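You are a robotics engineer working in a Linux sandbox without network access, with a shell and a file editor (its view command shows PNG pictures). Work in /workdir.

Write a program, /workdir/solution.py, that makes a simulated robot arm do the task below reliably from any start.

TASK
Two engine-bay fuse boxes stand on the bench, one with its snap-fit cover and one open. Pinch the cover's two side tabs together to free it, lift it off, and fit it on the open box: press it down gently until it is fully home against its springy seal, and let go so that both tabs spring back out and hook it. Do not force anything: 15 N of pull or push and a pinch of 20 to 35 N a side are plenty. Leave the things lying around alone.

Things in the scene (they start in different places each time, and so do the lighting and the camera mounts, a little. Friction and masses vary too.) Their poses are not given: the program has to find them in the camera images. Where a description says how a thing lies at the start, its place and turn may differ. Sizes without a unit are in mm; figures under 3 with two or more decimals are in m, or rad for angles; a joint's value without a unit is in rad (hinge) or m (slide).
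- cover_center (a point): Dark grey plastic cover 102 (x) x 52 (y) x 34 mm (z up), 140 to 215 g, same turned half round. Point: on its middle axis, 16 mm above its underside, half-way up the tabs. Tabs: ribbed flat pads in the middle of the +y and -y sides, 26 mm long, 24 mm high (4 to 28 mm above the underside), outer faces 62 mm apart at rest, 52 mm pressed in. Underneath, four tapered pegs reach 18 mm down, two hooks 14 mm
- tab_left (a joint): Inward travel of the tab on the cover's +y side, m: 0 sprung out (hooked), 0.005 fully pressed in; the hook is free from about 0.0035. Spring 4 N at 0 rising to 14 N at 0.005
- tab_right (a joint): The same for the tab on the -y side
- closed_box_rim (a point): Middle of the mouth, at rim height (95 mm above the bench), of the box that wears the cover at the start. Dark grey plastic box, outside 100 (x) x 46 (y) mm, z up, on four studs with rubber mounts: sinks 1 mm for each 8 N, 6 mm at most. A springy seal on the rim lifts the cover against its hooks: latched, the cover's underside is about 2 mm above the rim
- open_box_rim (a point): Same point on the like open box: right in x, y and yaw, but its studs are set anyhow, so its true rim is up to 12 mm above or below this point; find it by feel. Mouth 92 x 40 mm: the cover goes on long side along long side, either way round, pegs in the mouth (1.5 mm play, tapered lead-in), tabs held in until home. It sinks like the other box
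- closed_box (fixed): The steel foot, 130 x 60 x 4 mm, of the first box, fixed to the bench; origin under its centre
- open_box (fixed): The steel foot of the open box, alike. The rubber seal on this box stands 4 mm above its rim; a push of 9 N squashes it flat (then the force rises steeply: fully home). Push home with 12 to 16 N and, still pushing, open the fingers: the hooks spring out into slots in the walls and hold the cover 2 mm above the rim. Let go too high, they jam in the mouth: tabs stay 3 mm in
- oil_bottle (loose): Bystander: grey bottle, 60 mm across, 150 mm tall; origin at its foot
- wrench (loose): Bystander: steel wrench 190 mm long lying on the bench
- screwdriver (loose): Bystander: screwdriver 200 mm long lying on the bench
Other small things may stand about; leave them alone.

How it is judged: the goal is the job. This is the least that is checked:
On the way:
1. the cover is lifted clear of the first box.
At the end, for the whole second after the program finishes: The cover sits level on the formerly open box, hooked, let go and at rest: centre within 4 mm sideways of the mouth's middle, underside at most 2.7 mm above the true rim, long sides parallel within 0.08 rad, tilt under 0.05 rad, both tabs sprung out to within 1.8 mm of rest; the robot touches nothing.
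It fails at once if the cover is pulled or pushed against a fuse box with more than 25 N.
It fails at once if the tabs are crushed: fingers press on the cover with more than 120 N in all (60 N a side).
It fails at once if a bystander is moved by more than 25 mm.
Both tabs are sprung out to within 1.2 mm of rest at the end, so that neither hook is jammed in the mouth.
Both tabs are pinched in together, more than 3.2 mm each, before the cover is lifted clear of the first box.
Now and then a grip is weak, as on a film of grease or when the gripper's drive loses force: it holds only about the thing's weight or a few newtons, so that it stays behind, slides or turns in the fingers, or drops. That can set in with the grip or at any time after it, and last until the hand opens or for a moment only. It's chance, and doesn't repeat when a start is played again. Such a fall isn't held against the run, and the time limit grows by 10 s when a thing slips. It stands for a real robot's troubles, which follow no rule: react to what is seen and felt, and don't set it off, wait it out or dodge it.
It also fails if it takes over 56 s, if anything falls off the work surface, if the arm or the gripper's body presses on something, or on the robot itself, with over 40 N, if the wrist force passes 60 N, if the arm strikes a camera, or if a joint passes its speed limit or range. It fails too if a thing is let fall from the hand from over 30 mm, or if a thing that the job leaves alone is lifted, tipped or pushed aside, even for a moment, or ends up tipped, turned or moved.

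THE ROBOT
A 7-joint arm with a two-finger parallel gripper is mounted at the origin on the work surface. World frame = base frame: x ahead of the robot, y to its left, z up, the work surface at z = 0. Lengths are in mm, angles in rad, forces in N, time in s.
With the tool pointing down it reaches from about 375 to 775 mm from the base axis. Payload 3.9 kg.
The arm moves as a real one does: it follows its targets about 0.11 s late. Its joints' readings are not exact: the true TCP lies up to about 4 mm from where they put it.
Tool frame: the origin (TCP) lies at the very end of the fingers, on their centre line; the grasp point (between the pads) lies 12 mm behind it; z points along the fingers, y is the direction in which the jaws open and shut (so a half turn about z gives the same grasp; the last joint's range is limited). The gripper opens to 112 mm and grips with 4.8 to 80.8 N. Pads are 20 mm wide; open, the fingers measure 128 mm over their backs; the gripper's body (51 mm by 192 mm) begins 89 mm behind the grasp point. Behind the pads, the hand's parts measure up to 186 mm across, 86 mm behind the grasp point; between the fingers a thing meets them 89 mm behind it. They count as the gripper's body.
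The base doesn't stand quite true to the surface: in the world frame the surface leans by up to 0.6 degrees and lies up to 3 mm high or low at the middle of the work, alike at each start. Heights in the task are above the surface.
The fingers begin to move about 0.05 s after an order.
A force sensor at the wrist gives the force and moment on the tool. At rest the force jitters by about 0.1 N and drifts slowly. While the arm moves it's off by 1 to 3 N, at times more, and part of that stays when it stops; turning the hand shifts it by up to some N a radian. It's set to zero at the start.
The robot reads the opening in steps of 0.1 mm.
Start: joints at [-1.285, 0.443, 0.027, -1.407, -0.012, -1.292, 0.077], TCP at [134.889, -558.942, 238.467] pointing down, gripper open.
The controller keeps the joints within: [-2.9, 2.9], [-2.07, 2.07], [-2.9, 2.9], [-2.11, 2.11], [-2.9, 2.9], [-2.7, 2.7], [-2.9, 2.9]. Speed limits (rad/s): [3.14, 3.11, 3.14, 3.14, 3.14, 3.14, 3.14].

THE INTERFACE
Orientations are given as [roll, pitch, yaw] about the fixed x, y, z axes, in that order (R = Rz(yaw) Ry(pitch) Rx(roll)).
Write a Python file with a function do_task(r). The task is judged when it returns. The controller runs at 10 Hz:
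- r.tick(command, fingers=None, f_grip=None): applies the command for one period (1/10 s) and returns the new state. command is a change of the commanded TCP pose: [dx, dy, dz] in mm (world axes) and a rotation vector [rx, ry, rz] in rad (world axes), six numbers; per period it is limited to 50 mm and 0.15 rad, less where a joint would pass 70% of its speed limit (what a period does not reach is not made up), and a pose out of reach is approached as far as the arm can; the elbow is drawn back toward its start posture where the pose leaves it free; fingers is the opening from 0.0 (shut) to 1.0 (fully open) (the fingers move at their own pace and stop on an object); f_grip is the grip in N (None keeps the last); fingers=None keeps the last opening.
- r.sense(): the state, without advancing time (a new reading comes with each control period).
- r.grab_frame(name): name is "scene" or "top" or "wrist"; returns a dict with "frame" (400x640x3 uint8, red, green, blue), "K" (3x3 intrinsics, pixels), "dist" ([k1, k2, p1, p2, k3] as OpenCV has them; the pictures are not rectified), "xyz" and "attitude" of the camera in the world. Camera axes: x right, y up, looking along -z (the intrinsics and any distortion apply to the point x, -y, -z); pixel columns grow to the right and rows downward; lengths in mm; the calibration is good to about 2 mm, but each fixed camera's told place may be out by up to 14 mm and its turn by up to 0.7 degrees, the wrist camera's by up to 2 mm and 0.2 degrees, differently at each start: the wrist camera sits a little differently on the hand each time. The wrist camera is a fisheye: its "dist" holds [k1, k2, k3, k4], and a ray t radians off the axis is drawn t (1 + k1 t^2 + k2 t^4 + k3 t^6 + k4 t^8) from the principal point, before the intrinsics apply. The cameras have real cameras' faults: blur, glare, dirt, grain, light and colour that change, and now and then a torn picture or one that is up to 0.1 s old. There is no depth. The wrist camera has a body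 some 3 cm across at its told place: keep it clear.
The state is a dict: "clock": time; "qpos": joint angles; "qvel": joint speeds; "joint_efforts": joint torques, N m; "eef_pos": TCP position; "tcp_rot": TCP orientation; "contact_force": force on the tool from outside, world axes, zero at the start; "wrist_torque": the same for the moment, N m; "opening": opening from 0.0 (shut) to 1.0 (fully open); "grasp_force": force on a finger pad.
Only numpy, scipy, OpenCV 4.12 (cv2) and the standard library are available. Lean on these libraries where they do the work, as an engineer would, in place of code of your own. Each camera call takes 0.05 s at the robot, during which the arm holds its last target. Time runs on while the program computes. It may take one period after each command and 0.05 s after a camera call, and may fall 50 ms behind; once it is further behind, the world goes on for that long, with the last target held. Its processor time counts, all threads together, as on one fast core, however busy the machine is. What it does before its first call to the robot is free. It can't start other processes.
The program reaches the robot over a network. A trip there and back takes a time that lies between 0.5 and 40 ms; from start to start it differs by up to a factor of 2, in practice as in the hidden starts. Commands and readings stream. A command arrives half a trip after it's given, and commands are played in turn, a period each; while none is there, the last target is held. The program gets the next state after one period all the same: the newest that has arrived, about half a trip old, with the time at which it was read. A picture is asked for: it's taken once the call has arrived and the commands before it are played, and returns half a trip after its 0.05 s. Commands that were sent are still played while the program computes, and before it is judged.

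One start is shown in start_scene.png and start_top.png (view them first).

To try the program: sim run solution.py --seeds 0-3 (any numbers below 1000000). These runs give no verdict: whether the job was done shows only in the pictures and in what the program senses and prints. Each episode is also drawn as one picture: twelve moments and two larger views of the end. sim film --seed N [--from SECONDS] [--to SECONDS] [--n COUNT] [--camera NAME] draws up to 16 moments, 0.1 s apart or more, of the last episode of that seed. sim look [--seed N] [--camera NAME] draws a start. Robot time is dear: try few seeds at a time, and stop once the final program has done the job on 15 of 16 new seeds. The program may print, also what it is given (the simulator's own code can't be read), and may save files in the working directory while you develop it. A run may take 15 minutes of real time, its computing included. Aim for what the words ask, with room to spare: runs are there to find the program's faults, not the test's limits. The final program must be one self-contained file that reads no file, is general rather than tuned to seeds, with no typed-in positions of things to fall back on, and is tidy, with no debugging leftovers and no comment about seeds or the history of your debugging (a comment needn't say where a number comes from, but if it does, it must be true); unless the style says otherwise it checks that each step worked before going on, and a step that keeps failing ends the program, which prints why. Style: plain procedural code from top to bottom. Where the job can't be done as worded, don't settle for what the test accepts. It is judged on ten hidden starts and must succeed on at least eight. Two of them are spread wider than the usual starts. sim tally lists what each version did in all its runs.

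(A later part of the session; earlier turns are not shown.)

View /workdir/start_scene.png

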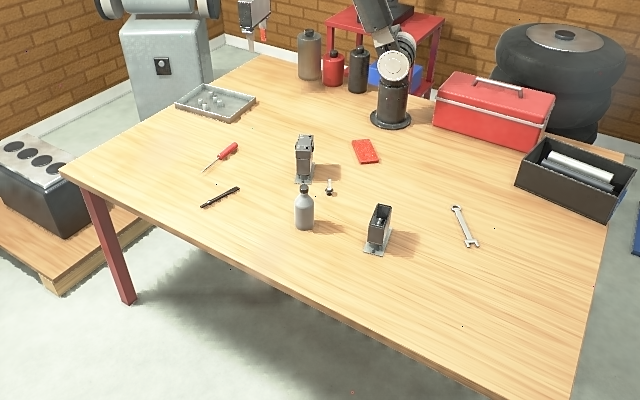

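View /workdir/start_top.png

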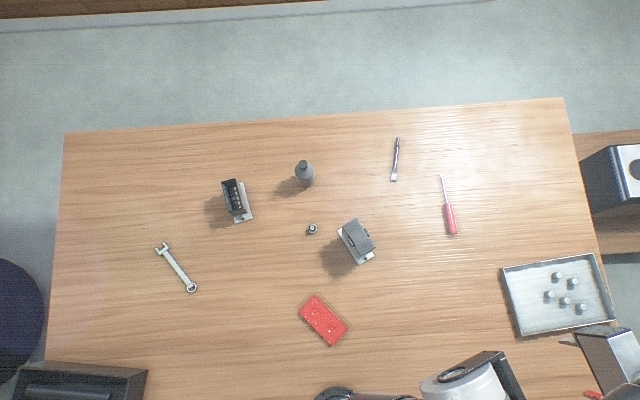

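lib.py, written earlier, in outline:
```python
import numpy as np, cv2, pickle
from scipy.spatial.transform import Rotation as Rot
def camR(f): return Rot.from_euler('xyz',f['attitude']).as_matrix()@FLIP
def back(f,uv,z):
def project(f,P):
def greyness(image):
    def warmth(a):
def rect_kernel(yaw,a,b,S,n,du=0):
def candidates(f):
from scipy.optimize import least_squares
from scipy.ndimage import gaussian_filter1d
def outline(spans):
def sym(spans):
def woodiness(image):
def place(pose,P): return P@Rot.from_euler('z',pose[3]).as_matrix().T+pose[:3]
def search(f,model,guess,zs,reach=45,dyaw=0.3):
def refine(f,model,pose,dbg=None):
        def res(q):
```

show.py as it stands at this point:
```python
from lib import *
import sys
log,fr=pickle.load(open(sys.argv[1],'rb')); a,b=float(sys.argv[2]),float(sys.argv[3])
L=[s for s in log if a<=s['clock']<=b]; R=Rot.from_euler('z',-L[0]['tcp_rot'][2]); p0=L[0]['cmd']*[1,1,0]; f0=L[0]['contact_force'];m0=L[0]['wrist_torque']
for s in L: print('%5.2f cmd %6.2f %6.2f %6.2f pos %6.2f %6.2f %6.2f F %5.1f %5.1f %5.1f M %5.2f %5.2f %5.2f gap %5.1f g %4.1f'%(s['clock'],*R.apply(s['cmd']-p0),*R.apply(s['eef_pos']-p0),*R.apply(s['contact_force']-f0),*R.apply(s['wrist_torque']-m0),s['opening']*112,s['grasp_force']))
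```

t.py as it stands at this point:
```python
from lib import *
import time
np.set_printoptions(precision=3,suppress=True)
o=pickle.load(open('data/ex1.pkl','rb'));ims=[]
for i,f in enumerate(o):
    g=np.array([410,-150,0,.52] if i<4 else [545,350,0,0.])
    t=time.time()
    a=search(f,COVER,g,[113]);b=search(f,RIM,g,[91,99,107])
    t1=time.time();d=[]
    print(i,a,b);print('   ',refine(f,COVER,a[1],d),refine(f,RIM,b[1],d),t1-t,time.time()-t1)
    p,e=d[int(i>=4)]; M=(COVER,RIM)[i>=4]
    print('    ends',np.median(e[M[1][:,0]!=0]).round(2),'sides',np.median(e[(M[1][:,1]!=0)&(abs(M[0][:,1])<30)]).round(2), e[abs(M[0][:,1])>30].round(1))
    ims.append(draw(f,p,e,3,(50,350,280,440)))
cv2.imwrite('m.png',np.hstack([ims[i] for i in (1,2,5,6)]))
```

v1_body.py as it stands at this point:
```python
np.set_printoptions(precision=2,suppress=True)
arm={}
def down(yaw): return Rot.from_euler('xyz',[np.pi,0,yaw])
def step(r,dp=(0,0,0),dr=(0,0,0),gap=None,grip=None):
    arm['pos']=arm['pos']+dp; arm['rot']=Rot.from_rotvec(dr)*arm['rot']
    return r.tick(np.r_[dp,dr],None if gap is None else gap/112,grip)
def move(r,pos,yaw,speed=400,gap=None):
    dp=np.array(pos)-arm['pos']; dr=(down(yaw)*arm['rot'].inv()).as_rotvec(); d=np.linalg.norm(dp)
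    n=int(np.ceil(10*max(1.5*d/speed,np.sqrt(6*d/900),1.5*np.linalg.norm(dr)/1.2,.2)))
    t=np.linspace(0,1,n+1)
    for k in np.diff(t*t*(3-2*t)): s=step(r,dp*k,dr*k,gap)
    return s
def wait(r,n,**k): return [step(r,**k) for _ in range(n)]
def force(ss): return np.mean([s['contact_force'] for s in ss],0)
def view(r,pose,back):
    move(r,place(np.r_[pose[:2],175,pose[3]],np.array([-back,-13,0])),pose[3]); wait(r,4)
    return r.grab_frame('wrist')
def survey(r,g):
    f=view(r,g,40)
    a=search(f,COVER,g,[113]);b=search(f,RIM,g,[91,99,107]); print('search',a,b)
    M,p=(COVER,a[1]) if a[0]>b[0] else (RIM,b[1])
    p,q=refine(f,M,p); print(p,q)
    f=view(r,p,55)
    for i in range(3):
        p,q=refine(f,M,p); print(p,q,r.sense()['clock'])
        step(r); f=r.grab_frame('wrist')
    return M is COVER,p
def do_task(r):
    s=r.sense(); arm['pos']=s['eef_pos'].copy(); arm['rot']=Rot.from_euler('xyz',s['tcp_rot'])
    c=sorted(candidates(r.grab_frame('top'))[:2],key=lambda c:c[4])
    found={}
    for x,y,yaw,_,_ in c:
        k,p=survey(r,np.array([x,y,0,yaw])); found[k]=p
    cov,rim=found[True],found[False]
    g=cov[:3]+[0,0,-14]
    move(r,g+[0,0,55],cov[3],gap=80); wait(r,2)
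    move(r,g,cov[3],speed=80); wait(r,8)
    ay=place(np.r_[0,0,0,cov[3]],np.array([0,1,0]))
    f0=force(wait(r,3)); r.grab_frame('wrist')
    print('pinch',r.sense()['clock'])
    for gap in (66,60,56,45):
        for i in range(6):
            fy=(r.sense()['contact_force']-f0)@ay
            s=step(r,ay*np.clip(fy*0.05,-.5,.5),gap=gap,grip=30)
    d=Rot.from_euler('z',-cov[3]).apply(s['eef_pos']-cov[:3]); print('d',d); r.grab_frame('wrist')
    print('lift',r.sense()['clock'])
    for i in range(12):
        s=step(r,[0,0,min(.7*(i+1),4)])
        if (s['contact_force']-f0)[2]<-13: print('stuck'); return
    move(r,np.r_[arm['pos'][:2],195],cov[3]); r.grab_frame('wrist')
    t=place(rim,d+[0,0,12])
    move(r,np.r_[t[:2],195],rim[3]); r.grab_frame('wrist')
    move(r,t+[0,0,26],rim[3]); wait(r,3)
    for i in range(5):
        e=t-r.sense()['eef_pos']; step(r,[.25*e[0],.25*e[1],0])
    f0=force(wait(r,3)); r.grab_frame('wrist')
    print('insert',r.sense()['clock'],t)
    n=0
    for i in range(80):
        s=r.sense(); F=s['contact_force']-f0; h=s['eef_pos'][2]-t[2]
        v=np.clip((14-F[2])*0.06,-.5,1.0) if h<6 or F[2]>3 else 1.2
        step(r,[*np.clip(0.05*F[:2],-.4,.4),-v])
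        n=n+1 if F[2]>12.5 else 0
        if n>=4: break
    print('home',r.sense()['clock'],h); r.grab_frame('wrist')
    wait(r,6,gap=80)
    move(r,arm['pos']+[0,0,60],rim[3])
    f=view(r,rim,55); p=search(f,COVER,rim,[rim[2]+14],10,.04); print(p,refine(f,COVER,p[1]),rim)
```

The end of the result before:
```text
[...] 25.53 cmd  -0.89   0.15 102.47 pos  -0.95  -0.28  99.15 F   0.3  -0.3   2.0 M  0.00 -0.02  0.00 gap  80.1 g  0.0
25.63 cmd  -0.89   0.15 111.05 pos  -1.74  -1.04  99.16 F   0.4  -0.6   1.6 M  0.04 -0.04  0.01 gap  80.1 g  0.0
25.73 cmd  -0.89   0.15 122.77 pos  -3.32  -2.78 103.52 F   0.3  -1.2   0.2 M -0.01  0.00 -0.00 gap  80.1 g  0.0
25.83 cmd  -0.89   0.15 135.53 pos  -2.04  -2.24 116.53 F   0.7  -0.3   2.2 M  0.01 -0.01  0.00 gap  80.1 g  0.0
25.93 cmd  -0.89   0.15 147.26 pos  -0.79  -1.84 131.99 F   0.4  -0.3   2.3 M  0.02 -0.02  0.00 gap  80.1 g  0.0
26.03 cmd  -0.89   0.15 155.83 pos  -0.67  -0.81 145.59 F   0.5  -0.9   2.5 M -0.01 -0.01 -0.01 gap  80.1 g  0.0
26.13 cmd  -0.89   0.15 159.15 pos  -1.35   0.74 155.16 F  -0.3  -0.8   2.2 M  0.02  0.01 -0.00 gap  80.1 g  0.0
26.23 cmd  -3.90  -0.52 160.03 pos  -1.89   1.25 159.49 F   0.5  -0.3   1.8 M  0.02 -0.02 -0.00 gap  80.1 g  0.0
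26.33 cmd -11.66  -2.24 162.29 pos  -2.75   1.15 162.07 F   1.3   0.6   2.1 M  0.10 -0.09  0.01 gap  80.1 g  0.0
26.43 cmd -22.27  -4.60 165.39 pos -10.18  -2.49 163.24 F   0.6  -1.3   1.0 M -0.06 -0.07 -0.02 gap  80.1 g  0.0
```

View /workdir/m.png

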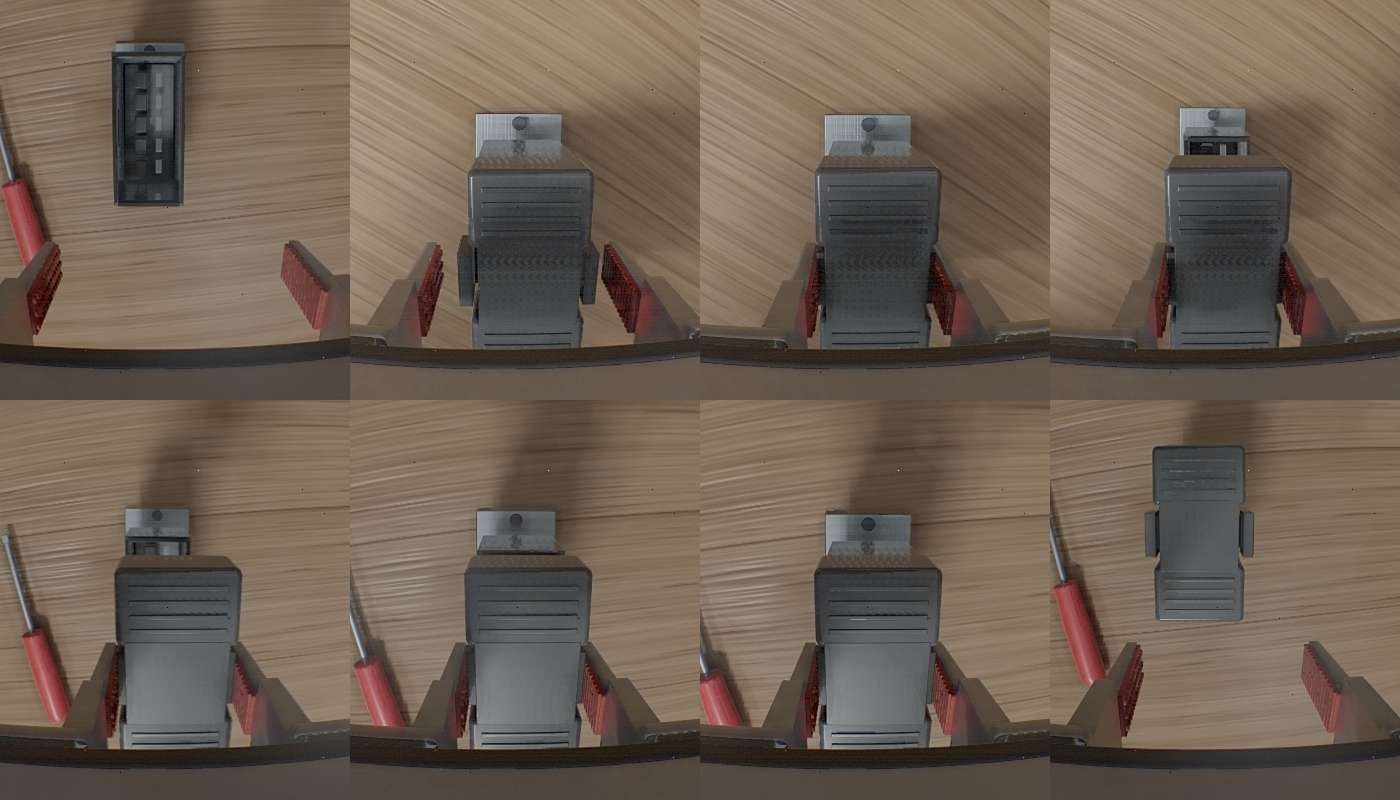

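```bash
cd /workdir; sed -i 's/if n>=4: break/if n>=4 or h<-5: break/' v1_body.py; (cat lib.py v1_body.py; echo "TAG='1'"; cat rec.py) > dev.py; sim run dev.py --seeds 0,11,12,13,4,7 2>&1 | sed 's/np.float[0-9]*//g;s/array//g'
```

```text
seed 0: ran (28.06 s, 0.27 s of it while the program computed)
  peaks (forces smoothed over 0.04 s; joint_speed as a share of its limit): {'wrist_N': 13.6, 'joint_speed': 0.24}
  printed:
    search ((0.37608394), ([575.  , -49.5 , 113.  ,   0.27])) ((0.69469506), ([569.  , -45.  , 107.  ,   0.27]))
    [567.88 -44.6  105.76   0.27] 1.0
    [567.97 -44.71 105.17   0.27] 1.0 3.9833
    [568.02 -44.72 104.9    0.27] 1.0 4.1583
    [567.98 -44.66 105.8    0.27] 1.0 4.3417
    search ((0.2672689), ([ 294.  , -570.  ,  113.  ,    0.11])) ((0.26638582), ([ 286.5 , -565.5 ,   99.  ,    0.11]))
    [ 295.08 -569.93  114.51    0.1 ] 0.5909090909090909
    [ 293.7  -571.26  118.14    0.09] 0.6136363636363636 8.175
    [ 295.17 -571.71  121.11    0.08] 0.6136363636363636 8.3583
    [ 295.76 -571.65  122.74    0.09] 0.6590909090909091 8.5333
    pinch 11.8917
    d [ -0.    -0.31 -13.52]
    lift 14.3667
    insert 20.5 [568.06 -44.96 104.28]
    home 24.2 -2.7362569156920244
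    ((0.3128704), ([578.48, -49.16, 119.8 ,   0.27])) (([576.97, -47.47, 113.37,   0.27]), (0.5909090909090909)) [567.98 -44.66 105.8    0.27]
    data/r1_32327.pkl
seed 11: ran (25.17 s, 0.14 s of it while the program computed)
  peaks (forces smoothed over 0.04 s; joint_speed as a share of its limit): {'wrist_N': 14.51, 'joint_speed': 0.27}
  printed:
    search ((0.4108098), ([ 480.  , -220.  ,  113.  ,   -0.46])) ((0.68736005), ([ 468.  , -220.  ,   99.  ,   -0.42]))
    [ 467.61 -219.31   94.47   -0.45] 1.0
    [ 467.76 -219.69   94.62   -0.45] 1.0 3.2333
    [ 467.58 -219.64   93.89   -0.45] 1.0 3.4083
    [ 467.57 -219.63   94.09   -0.45] 1.0 3.575
    search ((0.7011332), ([427.5 ,  85.5 , 113.  ,  -0.58])) ((0.3680194), ([421.5 ,  96.  , 107.  ,  -0.58]))
    [427.5   86.3  112.2   -0.57] 1.0
    [427.5   85.94 111.94  -0.57] 0.9772727272727273 6.575
    [427.48  85.98 112.16  -0.57] 0.9772727272727273 6.7417
    [427.5   85.9  112.4   -0.57] 0.9772727272727273 6.9167
    pinch 10.25
    d [  0.33   0.97 -13.28]
    lift 12.7167
    insert 18.225 [ 468.29 -218.91   92.81]
    home 21.325 1.8538130631755223
    ((0.712021), ([ 467.57, -219.63,  108.09,   -0.45])) (([ 467.37, -220.15,  110.93,   -0.45]), (0.9545454545454546)) [ 467.57 -219.63   94.09   -0.45]
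    data/r1_32378.pkl
seed 12: ran (28.05 s, 0.14 s of it while the program computed)
  peaks (forces smoothed over 0.04 s; joint_speed as a share of its limit): {'wrist_N': 2.22, 'joint_speed': 0.7}
  printed:
    search ((0.46376804), ([416.  , 267.  , 113.  ,  -0.58])) ((0.62613803), ([413.  , 295.5 ,  91.  ,  -0.46]))
    [412.56 297.71  84.78  -0.47] 0.8653846153846154
    [412.49 297.72  84.44  -0.47] 0.9615384615384616 4.875
    [412.48 297.69  84.44  -0.47] 0.9807692307692307 5.05
    [412.5  297.63  84.59  -0.47] 0.9615384615384616 5.225
    search ((0.43480444), ([ 554.5 , -141.5 ,  113.  ,   -0.42])) ((0.40535238), ([ 556.  , -174.5 ,   99.  ,   -0.38]))
    [ 554.75 -139.91  108.89   -0.4 ] 0.6363636363636364
    [ 552.97 -144.33  117.26   -0.39] 0.9545454545454546 8.45
    [ 552.97 -144.3   117.26   -0.39] 0.8863636363636364 8.6333
    [ 552.93 -144.38  117.38   -0.39] 0.9318181818181818 8.8167
    pinch 12.175
    d [ 16.31 -94.42  -5.73]
    lift 14.65
    insert 20.275 [384.52 205.99  90.86]
    home 24.175 -5.653647151359564
    ((0.4160619), ([421.5 , 287.13,  98.59,  -0.47])) (([421.44, 287.97, 101.3 ,  -0.5 ]), (0.5909090909090909)) [412.5  297.63  84.59  -0.47]
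    data/r1_32113.pkl
seed 13: ran (27.02 s, 0.12 s of it while the program computed)
  peaks (forces smoothed over 0.04 s; joint_speed as a share of its limit): {'wrist_N': 12.59, 'joint_speed': 0.25}
  printed:
    search ((0.44075564), ([596.  , 102.5 , 113.  ,  -0.74])) ((0.69316286), ([588.5 , 116.  ,  91.  ,  -0.58]))
    [589.25 116.6   92.95  -0.6 ] 0.9807692307692307
    [589.4  116.43  92.67  -0.6 ] 1.0 4.7417
    [589.44 116.48  92.5   -0.6 ] 1.0 4.925
    [589.42 116.29  93.39  -0.6 ] 0.9615384615384616 5.1
    search ((0.67951053), ([488.  , -82.  , 113.  ,  -0.29])) ((0.32619745), ([479.  , -73.  , 107.  ,  -0.29]))
    [488.48 -81.36 115.57  -0.29] 1.0
    [488.56 -81.59 115.07  -0.29] 1.0 8.0333
    [488.56 -81.59 115.09  -0.29] 1.0 8.2083
    [488.57 -81.53 115.11  -0.29] 0.9545454545454546 8.3917
    pinch 11.7417
    d [  0.33   0.65 -13.32]
    lift 14.225
    insert 19.5583 [590.06 116.64  92.07]
    home 23.1583 0.4697100255319242
    ((0.71705633), ([589.42, 114.79, 107.39,  -0.6 ])) (([589.99, 114.97, 109.17,  -0.6 ]), (1.0)) [589.42 116.29  93.39  -0.6 ]
    data/r1_34077.pkl
seed 4: ran (25.28 s, 0.14 s of it while the program computed)
  peaks (forces smoothed over 0.04 s; joint_speed as a share of its limit): {'wrist_N': 12.67, 'joint_speed': 0.22}
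  printed:
    search ((0.4212657), ([ 552.5 , -148.  ,  113.  ,   -0.29])) ((0.7148255), ([ 545.  , -154.  ,  107.  ,   -0.37]))
    [ 544.11 -153.63  106.55   -0.39] 0.9807692307692307
    [ 544.27 -153.69  106.93   -0.39] 1.0 3.4417
    [ 544.29 -153.67  106.97   -0.39] 1.0 3.6083
    [ 544.28 -153.67  106.94   -0.39] 1.0 3.775
    search ((0.7059116), ([609.  , 132.  , 113.  ,  -0.49])) ((0.36060095), ([609.  , 124.5 ,  99.  ,  -0.53]))
    [608.6  132.12 111.75  -0.51] 0.9318181818181818
    [608.65 132.   111.92  -0.51] 0.9772727272727273 6.5833
    [608.65 132.02 111.88  -0.51] 0.9772727272727273 6.7583
    [608.69 132.   111.68  -0.51] 1.0 6.925
    pinch 10.2583
    d [  0.34   0.38 -13.29]
    lift 12.7333
    insert 18.0417 [ 544.75 -153.45  105.65]
    home 21.4417 0.47755281085478885
    ((0.7047312), ([ 545.78, -153.67,  120.94,   -0.39])) (([ 544.62, -152.86,  122.97,   -0.39]), (1.0)) [ 544.28 -153.67  106.94   -0.39]
    data/r1_33110.pkl
seed 7: ran (30.89 s, 0.12 s of it while the program computed)
  peaks (forces smoothed over 0.04 s; joint_speed as a share of its limit): {'wrist_N': 10.09, 'joint_speed': 0.21}
  printed:
    search ((0.37860376), ([602.  , 166.5 , 113.  ,   0.41])) ((0.7080465), ([597.5 , 159.  , 107.  ,   0.37]))
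    [598.94 158.77 109.97   0.38] 0.9807692307692307
    [597.86 158.9  107.78   0.38] 0.6538461538461539 4.4167
    [597.9  158.91 108.04   0.38] 0.6538461538461539 4.575
    [597.95 158.93 108.11   0.38] 0.6538461538461539 4.7417
    search ((0.67618793), ([ 445.5 , -257.5 ,  113.  ,   -0.34])) ((0.37576133), ([ 433.5 , -242.5 ,   91.  ,   -0.34]))
    [ 445.88 -257.05  115.6    -0.33] 0.9090909090909091
    [ 445.9  -257.27  115.69   -0.33] 0.9545454545454546 7.9333
    [ 445.91 -257.28  115.5    -0.33] 0.9545454545454546 8.1
    [ 445.92 -257.28  115.48   -0.33] 0.9772727272727273 8.2667
    pinch 11.5917
    d [  0.04  -0.42 -13.39]
    lift 14.0583
    insert 19.7583 [598.15 158.56 106.73]
    home 27.0583 -5.268675824575581
    ((0.662904), ([594.95, 160.43, 122.11,   0.38])) (([593.73, 160.4 , 115.82,   0.4 ]), (0.5909090909090909)) [597.95 158.93 108.11   0.38]
    data/r1_29570.pkl
seed 0 drawn, picture: /workdir/pics/film_22_0.png
seed 4 drawn, picture: /workdir/pics/film_22_4.png
seed 7 drawn, picture: /workdir/pics/film_22_7.png
seed 11 drawn, picture: /workdir/pics/film_22_11.png
seed 12 drawn, picture: /workdir/pics/film_22_12.png
seed 13 drawn, picture: /workdir/pics/film_22_13.png
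6 run
```

```bash
cd /workdir; python3 -c "
from lib import *
np.set_printoptions(precision=2,suppress=True,linewidth=200)
l,o=pickle.load(open('data/r1_32113.pkl','rb'))
for s in l[:85:2]: print(round(s['clock'],1),s['cmd'].round(),s['eef_pos'].round(),s['tcp_rot'][2].round(2),s['qpos'],abs(s['qvel']).max().round(2))
l,o=pickle.load(open('data/r1_29570.pkl','rb'))
a=[f['frame'][:,170:520,::-1] for f in [o[2]]+o[-7:]]
cv2.imwrite('m.png',(255*(np.vstack([np.hstack(a[i:i+4]) for i in (0,4)])/255)**.7).astype(np.uint8))"; python3 show.py data/r1_29570.pkl 13.5 27.6 | awk 'NR%2==0'
```

View /workdir/m.png

```text
0.3 [ 135. -556.  238.] [ 135. -559.  238.] -1.33 [-1.29  0.44  0.03 -1.41 -0.01 -1.29  0.08] 0.0
0.5 [ 140. -540.  236.] [ 136. -553.  237.] -1.33 [-1.28  0.43  0.03 -1.43 -0.01 -1.28  0.08] 0.25
0.7 [ 149. -508.  234.] [ 142. -530.  236.] -1.3 [-1.25  0.39  0.02 -1.49 -0.01 -1.26  0.08] 0.42
0.9 [ 161. -463.  231.] [ 153. -493.  233.] -1.27 [-1.21  0.33  0.02 -1.59 -0.01 -1.22  0.08] 0.56
1.1 [ 175. -408.  227.] [ 166. -445.  230.] -1.22 [-1.15  0.25  0.02 -1.71 -0.01 -1.18  0.1 ] 0.63
1.3 [ 193. -345.  222.] [ 179. -387.  226.] -1.18 [-1.06  0.15  0.02 -1.84 -0.01 -1.15  0.14] 0.66
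1.5 [ 211. -275.  217.] [ 197. -322.  222.] -1.12 [-0.96  0.05  0.04 -1.97 -0.   -1.12  0.2 ] 0.62
1.7 [ 231. -201.  212.] [ 218. -251.  217.] -1.05 [-0.81 -0.05  0.07 -2.08  0.   -1.1   0.31] 1.25
1.9 [ 252. -125.  206.] [ 234. -199.  214.] -1.0 [-0.42 -0.07 -0.15 -2.11 -0.01 -1.1   0.44] 2.21
2.1 [272. -49. 201.] [ 247. -154.  211.] -0.96 [ 0.02 -0.07 -0.41 -2.11 -0.03 -1.09  0.59] 2.2
2.3 [292.  25. 196.] [ 261. -106.  207.] -0.92 [ 0.46 -0.07 -0.63 -2.11 -0.04 -1.08  0.78] 2.2
2.5 [311.  95. 190.] [278. -43. 203.] -0.85 [ 0.83 -0.05 -0.74 -2.11 -0.04 -1.07  0.96] 1.08
2.7 [328. 159. 186.] [294.  23. 198.] -0.79 [ 0.93  0.   -0.67 -2.09  0.01 -1.04  1.05] 0.44
2.9 [343. 214. 182.] [311.  83. 194.] -0.74 [ 0.98  0.08 -0.6  -2.05  0.05 -1.03  1.09] 0.37
3.1 [355. 258. 179.] [325. 134. 190.] -0.69 [ 1.    0.15 -0.54 -1.99  0.09 -1.02  1.12] 0.32
3.3 [364. 290. 176.] [337. 175. 187.] -0.65 [ 1.02  0.21 -0.49 -1.93  0.11 -1.02  1.13] 0.27
3.5 [368. 307. 175.] [346. 204. 184.] -0.62 [ 1.02  0.25 -0.46 -1.89  0.12 -1.02  1.14] 0.15
3.7 [369. 309. 175.] [347. 217. 183.] -0.61 [ 1.02  0.26 -0.43 -1.88  0.13 -1.03  1.15] 0.08
3.9 [369. 309. 175.] [347. 218. 182.] -0.61 [ 1.01  0.26 -0.42 -1.88  0.13 -1.03  1.15] 0.06
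4.2 [366. 309. 175.] [349. 217. 183.] -0.61 [ 1.    0.26 -0.41 -1.88  0.12 -1.03  1.16] 0.04
4.4 [358. 311. 175.] [341. 215. 183.] -0.58 [ 1.    0.24 -0.39 -1.89  0.11 -1.03  1.14] 0.11
4.6 [358. 311. 175.] [337. 216. 184.] -0.56 [ 1.    0.23 -0.38 -1.9   0.1  -1.02  1.14] 0.03
4.8 [358. 311. 175.] [336. 218. 183.] -0.55 [ 1.    0.23 -0.38 -1.91  0.1  -1.02  1.14] 0.03
5.2 [358. 311. 175.] [336. 218. 183.] -0.55 [ 0.99  0.23 -0.37 -1.91  0.09 -1.02  1.14] 0.02
5.5 [359. 307. 175.] [336. 217. 183.] -0.56 [ 0.99  0.23 -0.36 -1.91  0.09 -1.02  1.14] 0.03
5.7 [369. 278. 175.] [340. 207. 183.] -0.55 [ 0.96  0.22 -0.36 -1.92  0.09 -1.02  1.11] 0.32
5.9 [386. 227. 175.] [353. 169. 183.] -0.55 [ 0.89  0.21 -0.39 -1.93  0.09 -1.02  1.02] 0.65
6.1 [408. 162. 175.] [372. 112. 184.] -0.56 [ 0.77  0.21 -0.42 -1.93  0.1  -1.02  0.86] 0.91
6.3 [433.  90. 175.] [396.  43. 185.] -0.57 [ 0.6   0.24 -0.46 -1.9   0.12 -1.02  0.66] 1.03
6.5 [458.  17. 175.] [421. -30. 185.] -0.58 [ 0.41  0.3  -0.47 -1.84  0.15 -1.03  0.46] 1.0
6.7 [480. -48. 175.] [ 444. -104.  186.] -0.6 [ 0.21  0.36 -0.45 -1.75  0.18 -1.06  0.3 ] 0.92
6.9 [498. -99. 175.] [ 464. -164.  186.] -0.61 [ 0.05  0.42 -0.42 -1.66  0.19 -1.09  0.19] 0.71
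7.1 [ 508. -127.  175.] [ 479. -208.  186.] -0.61 [-0.07  0.47 -0.38 -1.58  0.19 -1.12  0.13] 0.43
7.3 [ 509. -131.  175.] [ 486. -225.  185.] -0.62 [-0.12  0.49 -0.35 -1.54  0.18 -1.13  0.11] 0.14
7.5 [ 509. -131.  175.] [ 488. -225.  183.] -0.61 [-0.14  0.49 -0.33 -1.54  0.17 -1.13  0.11] 0.11
7.8 [ 506. -131.  175.] [ 489. -225.  182.] -0.61 [-0.15  0.49 -0.3  -1.54  0.15 -1.13  0.12] 0.06
8.0 [ 499. -131.  175.] [ 481. -224.  182.] -0.53 [-0.17  0.47 -0.27 -1.57  0.13 -1.13  0.06] 0.39
8.2 [ 499. -131.  175.] [ 477. -224.  183.] -0.49 [-0.19  0.45 -0.25 -1.58  0.12 -1.12  0.02] 0.08
8.4 [ 499. -131.  175.] [ 478. -224.  183.] -0.48 [-0.2   0.45 -0.23 -1.59  0.11 -1.12  0.02] 0.08
8.7 [ 499. -131.  175.] [ 478. -224.  183.] -0.48 [-0.21  0.44 -0.21 -1.59  0.1  -1.12  0.03] 0.03
9.1 [ 502. -131.  174.] [ 478. -224.  183.] -0.49 [-0.22  0.44 -0.2  -1.59  0.1  -1.12  0.04] 0.03
9.3 [ 520. -136.  168.] [ 486. -226.  183.] -0.49 [-0.23  0.45 -0.18 -1.58  0.09 -1.12  0.05] 0.22
9.5 [ 542. -142.  162.] [ 509. -232.  175.] -0.48 [-0.25  0.49 -0.16 -1.52  0.08 -1.12  0.06] 0.29
13.69 cmd   0.00   0.00 101.48 pos   0.18  -0.39 102.17 F  -0.1  -0.0   0.1 M  0.01  0.03 -0.00 gap  51.5 g 30.0
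13.89 cmd  -0.00  -0.00 101.48 pos   0.04  -0.33 102.11 F   1.1  -0.3   0.2 M -0.07 -0.25 -0.01 gap  51.5 g 30.0
14.16 cmd  -0.00  -0.01 102.18 pos   0.04  -0.32 102.10 F   0.8  -0.4   0.2 M -0.09 -0.23  0.01 gap  51.5 g 30.0
14.36 cmd  -0.00  -0.01 105.68 pos   0.37  -0.39 103.34 F   1.5  -0.5  -1.9 M -0.02 -0.28  0.02 gap  51.5 g 30.0
14.56 cmd  -0.00  -0.01 111.98 pos  -1.58   0.01 107.29 F   1.9   0.0  -4.4 M -0.05 -0.48  0.01 gap  51.4 g 30.0
14.76 cmd  -0.00  -0.01 119.98 pos  -0.30  -0.27 115.67 F   2.0   0.0  -3.7 M -0.05 -0.50  0.00 gap  51.4 g 30.0
14.96 cmd  -0.00  -0.01 127.98 pos   0.02  -0.33 124.04 F   2.3  -0.5  -3.4 M -0.04 -0.49  0.01 gap  51.4 g 30.0
15.16 cmd  -0.00  -0.01 135.98 pos   0.10  -0.36 132.11 F   2.1   0.2  -3.7 M -0.04 -0.49  0.02 gap  51.4 g 30.0
15.36 cmd  -0.00  -0.01 143.02 pos   0.20  -0.32 140.03 F   2.1  -0.3  -3.3 M -0.03 -0.49  0.01 gap  51.4 g 30.0
15.56 cmd  -0.00  -0.01 161.63 pos  -0.26  -0.41 150.34 F   1.4  -0.4  -4.3 M -0.02 -0.50  0.01 gap  51.4 g 30.0
15.76 cmd  -0.00  -0.01 184.09 pos   0.26  -0.44 172.50 F   2.4  -0.2  -3.9 M -0.03 -0.49  0.02 gap  51.4 g 30.0
15.96 cmd  -0.00  -0.01 195.00 pos   0.59  -0.40 191.73 F   1.7  -0.9  -2.7 M -0.05 -0.50  0.00 gap  51.4 g 30.0
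16.23 cmd   0.26  15.18 195.00 pos   0.71   0.78 196.29 F   1.3  -1.9  -4.4 M -0.19 -0.44  0.02 gap  51.4 g 30.0
16.43 cmd   0.97  55.88 195.00 pos   0.83  27.59 196.69 F   2.6  -1.7  -3.3 M -0.13 -0.48 -0.00 gap  51.4 g 30.0
16.62 cmd   1.99 114.81 195.00 pos   1.36  78.17 196.63 F   1.9  -0.1  -3.8 M -0.10 -0.48  0.01 gap  51.4 g 30.0
16.82 cmd   3.20 184.67 195.00 pos   2.29 142.29 196.50 F   1.9   0.2  -3.0 M -0.07 -0.54  0.02 gap  51.4 g 30.0
17.02 cmd   4.48 258.18 195.00 pos   3.45 214.29 199.48 F   1.7  -0.8  -3.5 M -0.05 -0.46  0.01 gap  51.4 g 30.0
17.23 cmd   5.69 328.04 195.00 pos   4.62 287.05 199.91 F   1.0  -0.8  -2.5 M -0.05 -0.45  0.03 gap  51.4 g 30.0
17.43 cmd   6.71 386.97 195.00 pos   5.58 353.23 199.99 F   0.4  -1.3  -3.2 M -0.01 -0.45  0.04 gap  51.4 g 30.0
17.62 cmd   7.42 427.67 195.00 pos   6.16 405.56 199.87 F   1.3  -0.9  -3.9 M  0.04 -0.45  0.05 gap  51.4 g 30.0
17.82 cmd   7.68 442.86 195.00 pos   6.82 436.61 198.91 F   1.0  -0.4  -4.4 M  0.04 -0.47  0.05 gap  51.4 g 30.0
18.09 cmd   7.68 442.86 182.65 pos   6.76 443.40 194.10 F  -0.7  -1.6  -3.5 M -0.14 -0.35  0.04 gap  51.4 g 30.0
18.29 cmd   7.68 442.86 157.24 pos   9.44 442.46 174.73 F  -0.1  -2.2  -3.8 M -0.08 -0.46  0.05 gap  51.4 g 30.0
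18.49 cmd   7.68 442.86 136.18 pos   8.00 442.32 147.62 F   0.3  -0.8  -3.8 M -0.08 -0.45  0.05 gap  51.4 g 30.0
18.69 cmd   7.68 442.86 132.73 pos   7.55 442.26 133.58 F   0.1  -1.2  -4.3 M -0.07 -0.46  0.04 gap  51.4 g 30.0
18.89 cmd   7.68 442.86 132.73 pos   7.26 442.03 133.02 F   0.2  -1.4  -3.4 M -0.06 -0.45  0.03 gap  51.4 g 30.0
19.09 cmd   8.00 443.34 132.73 pos   6.28 441.48 132.26 F   0.2  -1.7  -4.2 M -0.12 -0.41  0.03 gap  51.4 g 30.0
19.29 cmd   8.52 443.86 132.73 pos   8.07 443.07 132.75 F   0.5  -1.5  -3.7 M -0.05 -0.46  0.04 gap  51.4 g 30.0
19.49 cmd   8.42 443.81 132.73 pos   8.82 443.67 133.09 F   0.3  -1.4  -3.7 M -0.07 -0.46  0.04 gap  51.4 g 30.0
19.69 cmd   8.42 443.81 132.73 pos   8.97 443.83 133.34 F   0.2  -1.3  -3.7 M -0.08 -0.46  0.04 gap  51.4 g 30.0
19.96 cmd   8.43 443.82 130.33 pos   8.65 443.53 132.57 F  -0.0  -1.4  -3.6 M -0.07 -0.45  0.05 gap  51.4 g 30.0
20.16 cmd   8.41 443.82 127.93 pos   8.28 443.08 130.45 F   0.4  -1.0  -3.1 M -0.08 -0.46  0.04 gap  51.4 g 30.0
20.36 cmd   8.42 443.86 125.53 pos   9.36 444.03 128.45 F   0.2  -1.1  -3.7 M -0.07 -0.46  0.04 gap  51.4 g 30.0
20.56 cmd   8.41 443.86 123.13 pos   9.53 444.21 126.06 F   0.0  -1.5  -3.4 M -0.07 -0.46  0.05 gap  51.4 g 30.0
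20.76 cmd   8.41 443.85 120.73 pos   8.84 443.71 123.02 F   0.3  -1.6  -3.4 M -0.08 -0.47  0.05 gap  51.4 g 30.0
20.96 cmd   8.41 443.85 118.33 pos   8.67 443.57 120.44 F   0.3  -1.2  -3.5 M -0.08 -0.45  0.04 gap  51.4 g 30.0
21.16 cmd   8.42 443.84 115.93 pos   8.58 443.54 117.98 F   0.2  -1.4  -3.5 M -0.08 -0.44  0.05 gap  51.4 g 30.0
21.36 cmd   8.42 443.83 113.53 pos   8.60 443.51 115.59 F   0.2  -1.3  -3.4 M -0.08 -0.47  0.04 gap  51.4 g 30.0
21.56 cmd   8.41 443.82 111.13 pos   8.76 443.56 113.43 F  -0.1  -1.4  -1.2 M -0.05 -0.45  0.05 gap  51.5 g 30.0
21.76 cmd   8.37 443.82 109.30 pos   8.85 443.55 111.26 F  -0.2  -1.6   0.9 M -0.01 -0.47  0.04 gap  51.5 g 30.0
21.96 cmd   8.33 443.79 108.25 pos   8.86 443.60 109.95 F  -0.3  -1.7   2.4 M  0.01 -0.51  0.04 gap  51.5 g 30.0
22.16 cmd   8.28 443.75 107.40 pos   8.95 443.60 109.13 F  -0.6  -1.9   5.0 M  0.05 -0.53  0.03 gap  51.5 g 30.0
22.36 cmd   8.19 443.70 106.82 pos   9.02 443.64 108.73 F  -0.8  -1.9   6.6 M  0.07 -0.51  0.06 gap  51.5 g 30.0
22.56 cmd   8.07 443.63 106.41 pos   9.02 443.62 108.42 F  -1.0  -1.9   7.6 M  0.08 -0.50  0.06 gap  51.5 g 30.0
22.76 cmd   7.95 443.57 106.12 pos   8.95 443.58 108.17 F  -1.2  -2.2   7.7 M  0.02 -0.46  0.05 gap  51.5 g 30.0
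22.96 cmd   7.79 443.48 105.76 pos   8.79 443.46 107.85 F  -1.2  -2.2   7.5 M  0.01 -0.46  0.05 gap  51.5 g 30.0
23.16 cmd   7.63 443.39 105.44 pos   8.74 443.35 107.63 F  -1.6  -2.5   7.6 M -0.05 -0.40  0.06 gap  51.5 g 30.0
23.36 cmd   7.48 443.28 105.13 pos   8.39 443.09 107.11 F  -0.8  -2.2   7.5 M  0.05 -0.58  0.05 gap  51.5 g 30.0
23.56 cmd   7.36 443.19 104.79 pos   8.26 442.99 106.76 F  -1.1  -2.3   7.5 M -0.01 -0.51  0.04 gap  51.5 g 30.0
23.76 cmd   7.23 443.08 104.45 pos   8.13 442.85 106.41 F  -1.3  -2.5   7.1 M -0.08 -0.43  0.04 gap  51.5 g 30.0
23.96 cmd   7.09 442.98 104.06 pos   7.99 442.77 106.04 F  -1.2  -2.4   7.6 M -0.03 -0.49  0.04 gap  51.5 g 30.0
24.16 cmd   6.96 442.87 103.70 pos   7.88 442.60 105.67 F  -1.2  -2.4   7.6 M -0.03 -0.49  0.05 gap  51.5 g 30.0
24.36 cmd   6.80 442.75 103.36 pos   7.70 442.49 105.36 F  -1.2  -2.5   7.7 M -0.04 -0.46  0.01 gap  51.5 g 30.0
24.56 cmd   6.65 442.63 103.07 pos   7.68 442.43 105.12 F  -1.3  -2.5   8.3 M -0.00 -0.48  0.03 gap  51.5 g 30.0
24.76 cmd   6.51 442.52 102.78 pos   7.44 442.37 104.80 F  -1.4  -2.3   8.2 M  0.01 -0.49 -0.00 gap  51.5 g 30.0
24.96 cmd   6.35 442.42 102.51 pos   7.15 442.15 104.43 F  -0.9  -2.2   6.9 M  0.05 -0.52 -0.03 gap  51.5 g 30.0
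25.16 cmd   6.22 442.32 102.15 pos   7.17 442.15 104.18 F  -1.3  -2.4   8.1 M  0.01 -0.47 -0.02 gap  51.5 g 30.0
25.36 cmd   6.07 442.22 101.93 pos   6.91 442.01 103.85 F  -0.9  -2.1   7.7 M  0.07 -0.59 -0.02 gap  51.5 g 30.0
25.56 cmd   5.94 442.13 101.64 pos   6.95 442.02 103.68 F  -1.1  -2.3   8.6 M  0.04 -0.52 -0.04 gap  51.5 g 30.0
25.76 cmd   5.79 442.01 101.39 pos   6.77 441.89 103.35 F  -1.1  -2.4   8.2 M  0.01 -0.50 -0.03 gap  51.5 g 30.0
25.96 cmd   5.65 441.91 101.15 pos   6.61 441.75 103.15 F  -1.8  -2.8   7.2 M -0.05 -0.43 -0.03 gap  51.5 g 30.0
26.16 cmd   5.48 441.78 100.81 pos   6.57 441.72 102.93 F  -1.0  -2.3   8.0 M  0.04 -0.54 -0.03 gap  51.5 g 30.0
26.36 cmd   5.36 441.69 100.52 pos   6.33 441.54 102.64 F  -0.8  -2.0   7.4 M  0.08 -0.61 -0.02 gap  51.5 g 30.0
26.56 cmd   5.25 441.61 100.18 pos   6.35 441.61 102.53 F  -0.9  -2.2   7.7 M  0.06 -0.55 -0.02 gap  51.5 g 30.0
26.76 cmd   5.13 441.52  99.90 pos   6.20 441.41 102.28 F  -1.1  -2.2   6.6 M  0.02 -0.55 -0.03 gap  51.5 g 30.0
26.96 cmd   4.99 441.43  99.48 pos   5.96 441.24 101.46 F  -0.9  -2.5   7.5 M  0.01 -0.54 -0.04 gap  51.5 g 30.0
27.23 cmd   4.93 441.38  99.31 pos   5.63 440.96 100.91 F  -1.3  -3.3   4.9 M -0.26 -0.14 -0.02 gap  53.2 g 12.4
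27.43 cmd   4.93 441.38  99.31 pos   4.32 441.13  99.38 F   0.4  -1.7  -1.8 M -0.10 -0.47  0.03 gap  75.2 g  0.0
```

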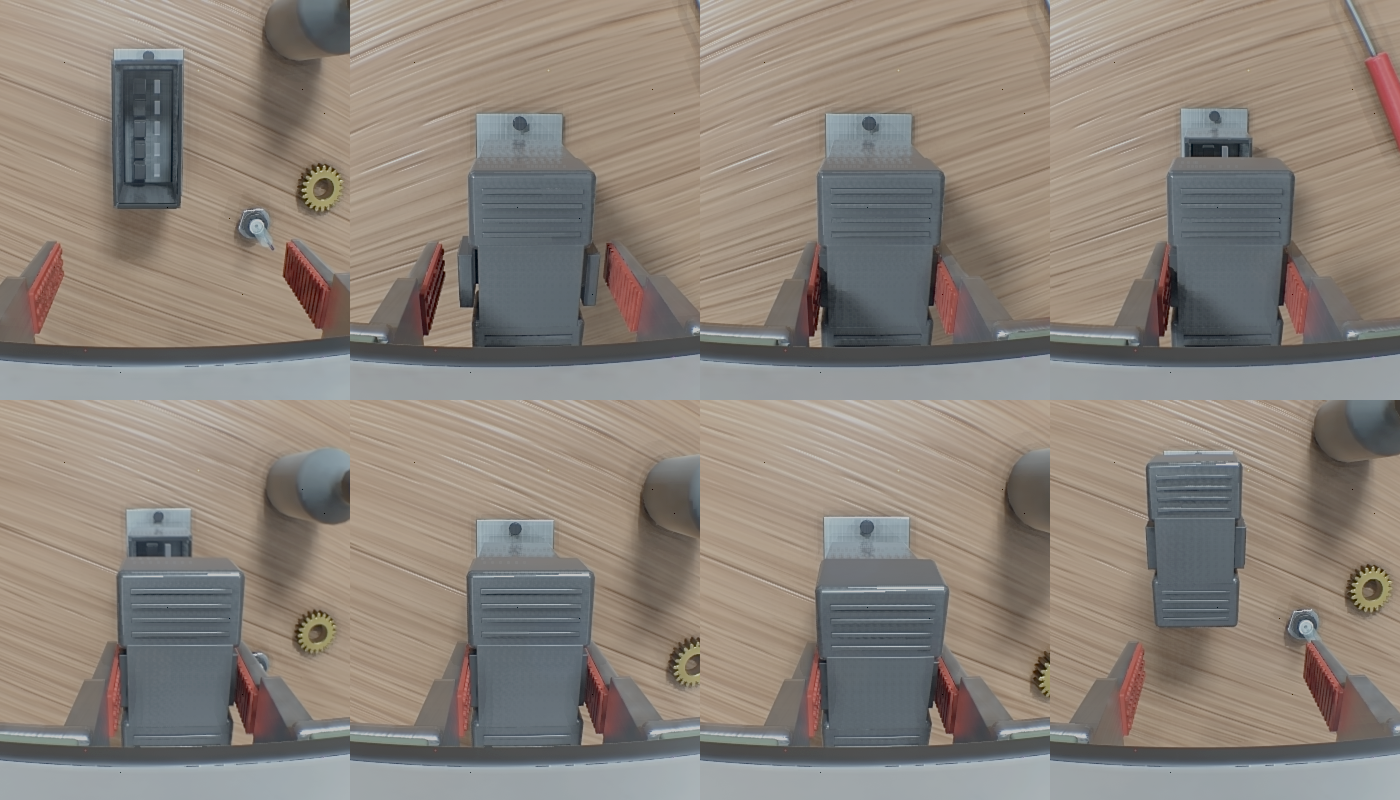

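```bash
cd /workdir; cat > t.py <<'E'
from lib import *
np.set_printoptions(precision=3,suppress=True)
l,o=pickle.load(open('data/r1_29570.pkl','rb'));ims=[]
p=np.array([597.5,159,107,.37])
for i in (1,2):
    d=[];p,q=refine(o[i],RIM,p,d);print(p,q,d[0][1].round(1)); ims.append(draw(o[i],*d[0],4,(30,270,260,400)))
d=[];print(refine(o[-1],COVER,np.array([594.95,160.43,122.11,0.38]),d));ims.append(draw(o[-1],*d[0],4,(30,270,250,390)))
cv2.imwrite('m.png',np.hstack(ims))
E
python3 t.py; sim film --seed 7 --from 20 --to 28 --n 6 --camera scene
```

View /workdir/m.png

```text
[598.942 158.769 109.972   0.382] 0.9807692307692307 [-0.1 -0.2 -0.1 -0.2 -0.2 -0.1 -0.3 -0.2 -0.  -0.2 -0.2 -0.1 -0.2 -0.1
 -0.2 -0.1 -0.2 -0.2 -0.1 -0.3 -0.2 -0.1 -0.1 -0.2 -0.2 -0.2 -0.1 -0.1
 -0.1 -0.1 -0.2 -0.3 -0.4 -0.3 -0.2 -1.   0.   0.3  0.2  0.1  0.2  0.2
  0.2  0.1  0.1  0.4  0.3  0.2  0.2  0.2  0.2  0. ]
[597.861 158.902 107.765   0.382] 0.6538461538461539 [-0.1 -0.2 -0.2 -0.2 -0.2 -0.1 -0.1 -0.1 -0.  -0.1  0.   0.  -0.  -0.2
 -0.2 -0.1 -0.1 -0.1 -1.2 -1.3 -1.3 -1.3 -1.4 -1.4 -1.4 -1.4 -1.4 -1.4
 -1.4 -1.4 -1.4 -1.3 -1.3 -1.3 -1.4 -1.5 -0.   0.1  0.2  0.2  0.1  0.1
  0.1  0.2 -0.   0.1  0.2  0.2  0.1  0.2  0.  -0.1]
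(array([593.73 , 160.4  , 115.83 ,   0.397]), np.float64(0.5909090909090909))
picture: /workdir/pics/part_0_7.png
```

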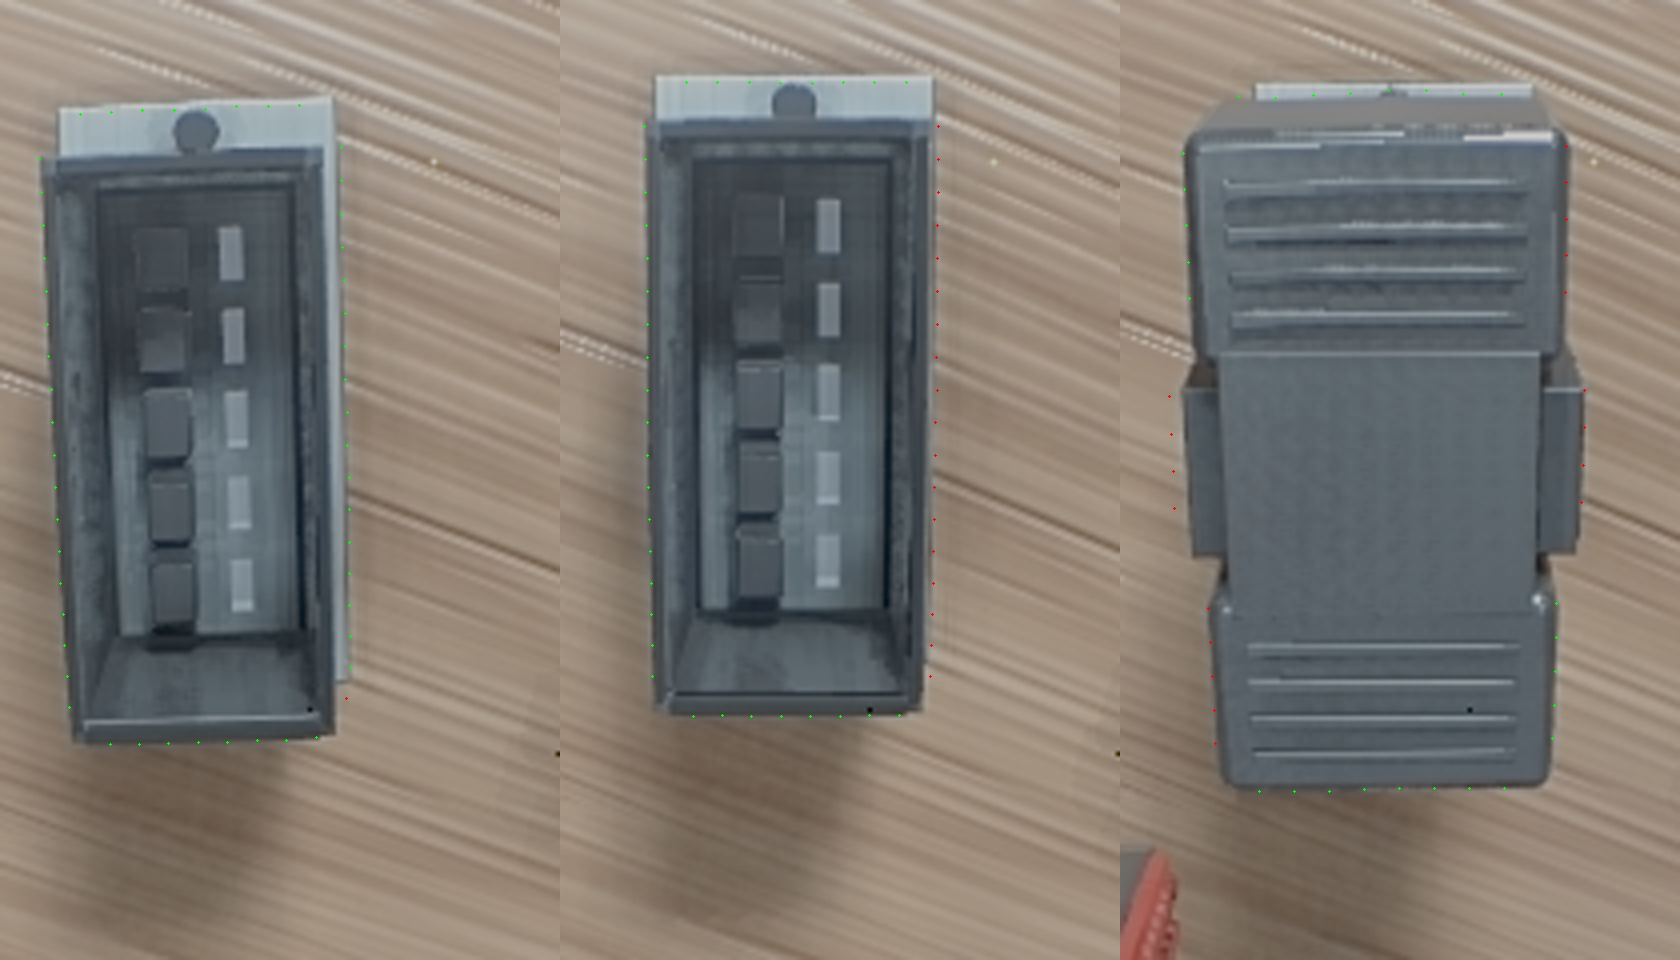

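```bash
cd /workdir; cat > t.py <<'E'
from lib import *
rows=[]
for n in (31293,32378,34077,33110,29570):
    l,o=pickle.load(open(f'data/r1_{n}.pkl','rb'))
    rows.append(np.vstack([cv2.resize((255*(o[i]['frame'][130:360,265:435,::-1]/255)**.7).astype(np.uint8),None,fx=2.2,fy=2.2,interpolation=cv2.INTER_CUBIC) for i in (-6,-4)]))
cv2.imwrite('m.png',np.hstack(rows))
E
python3 t.py
```

View /workdir/m.png

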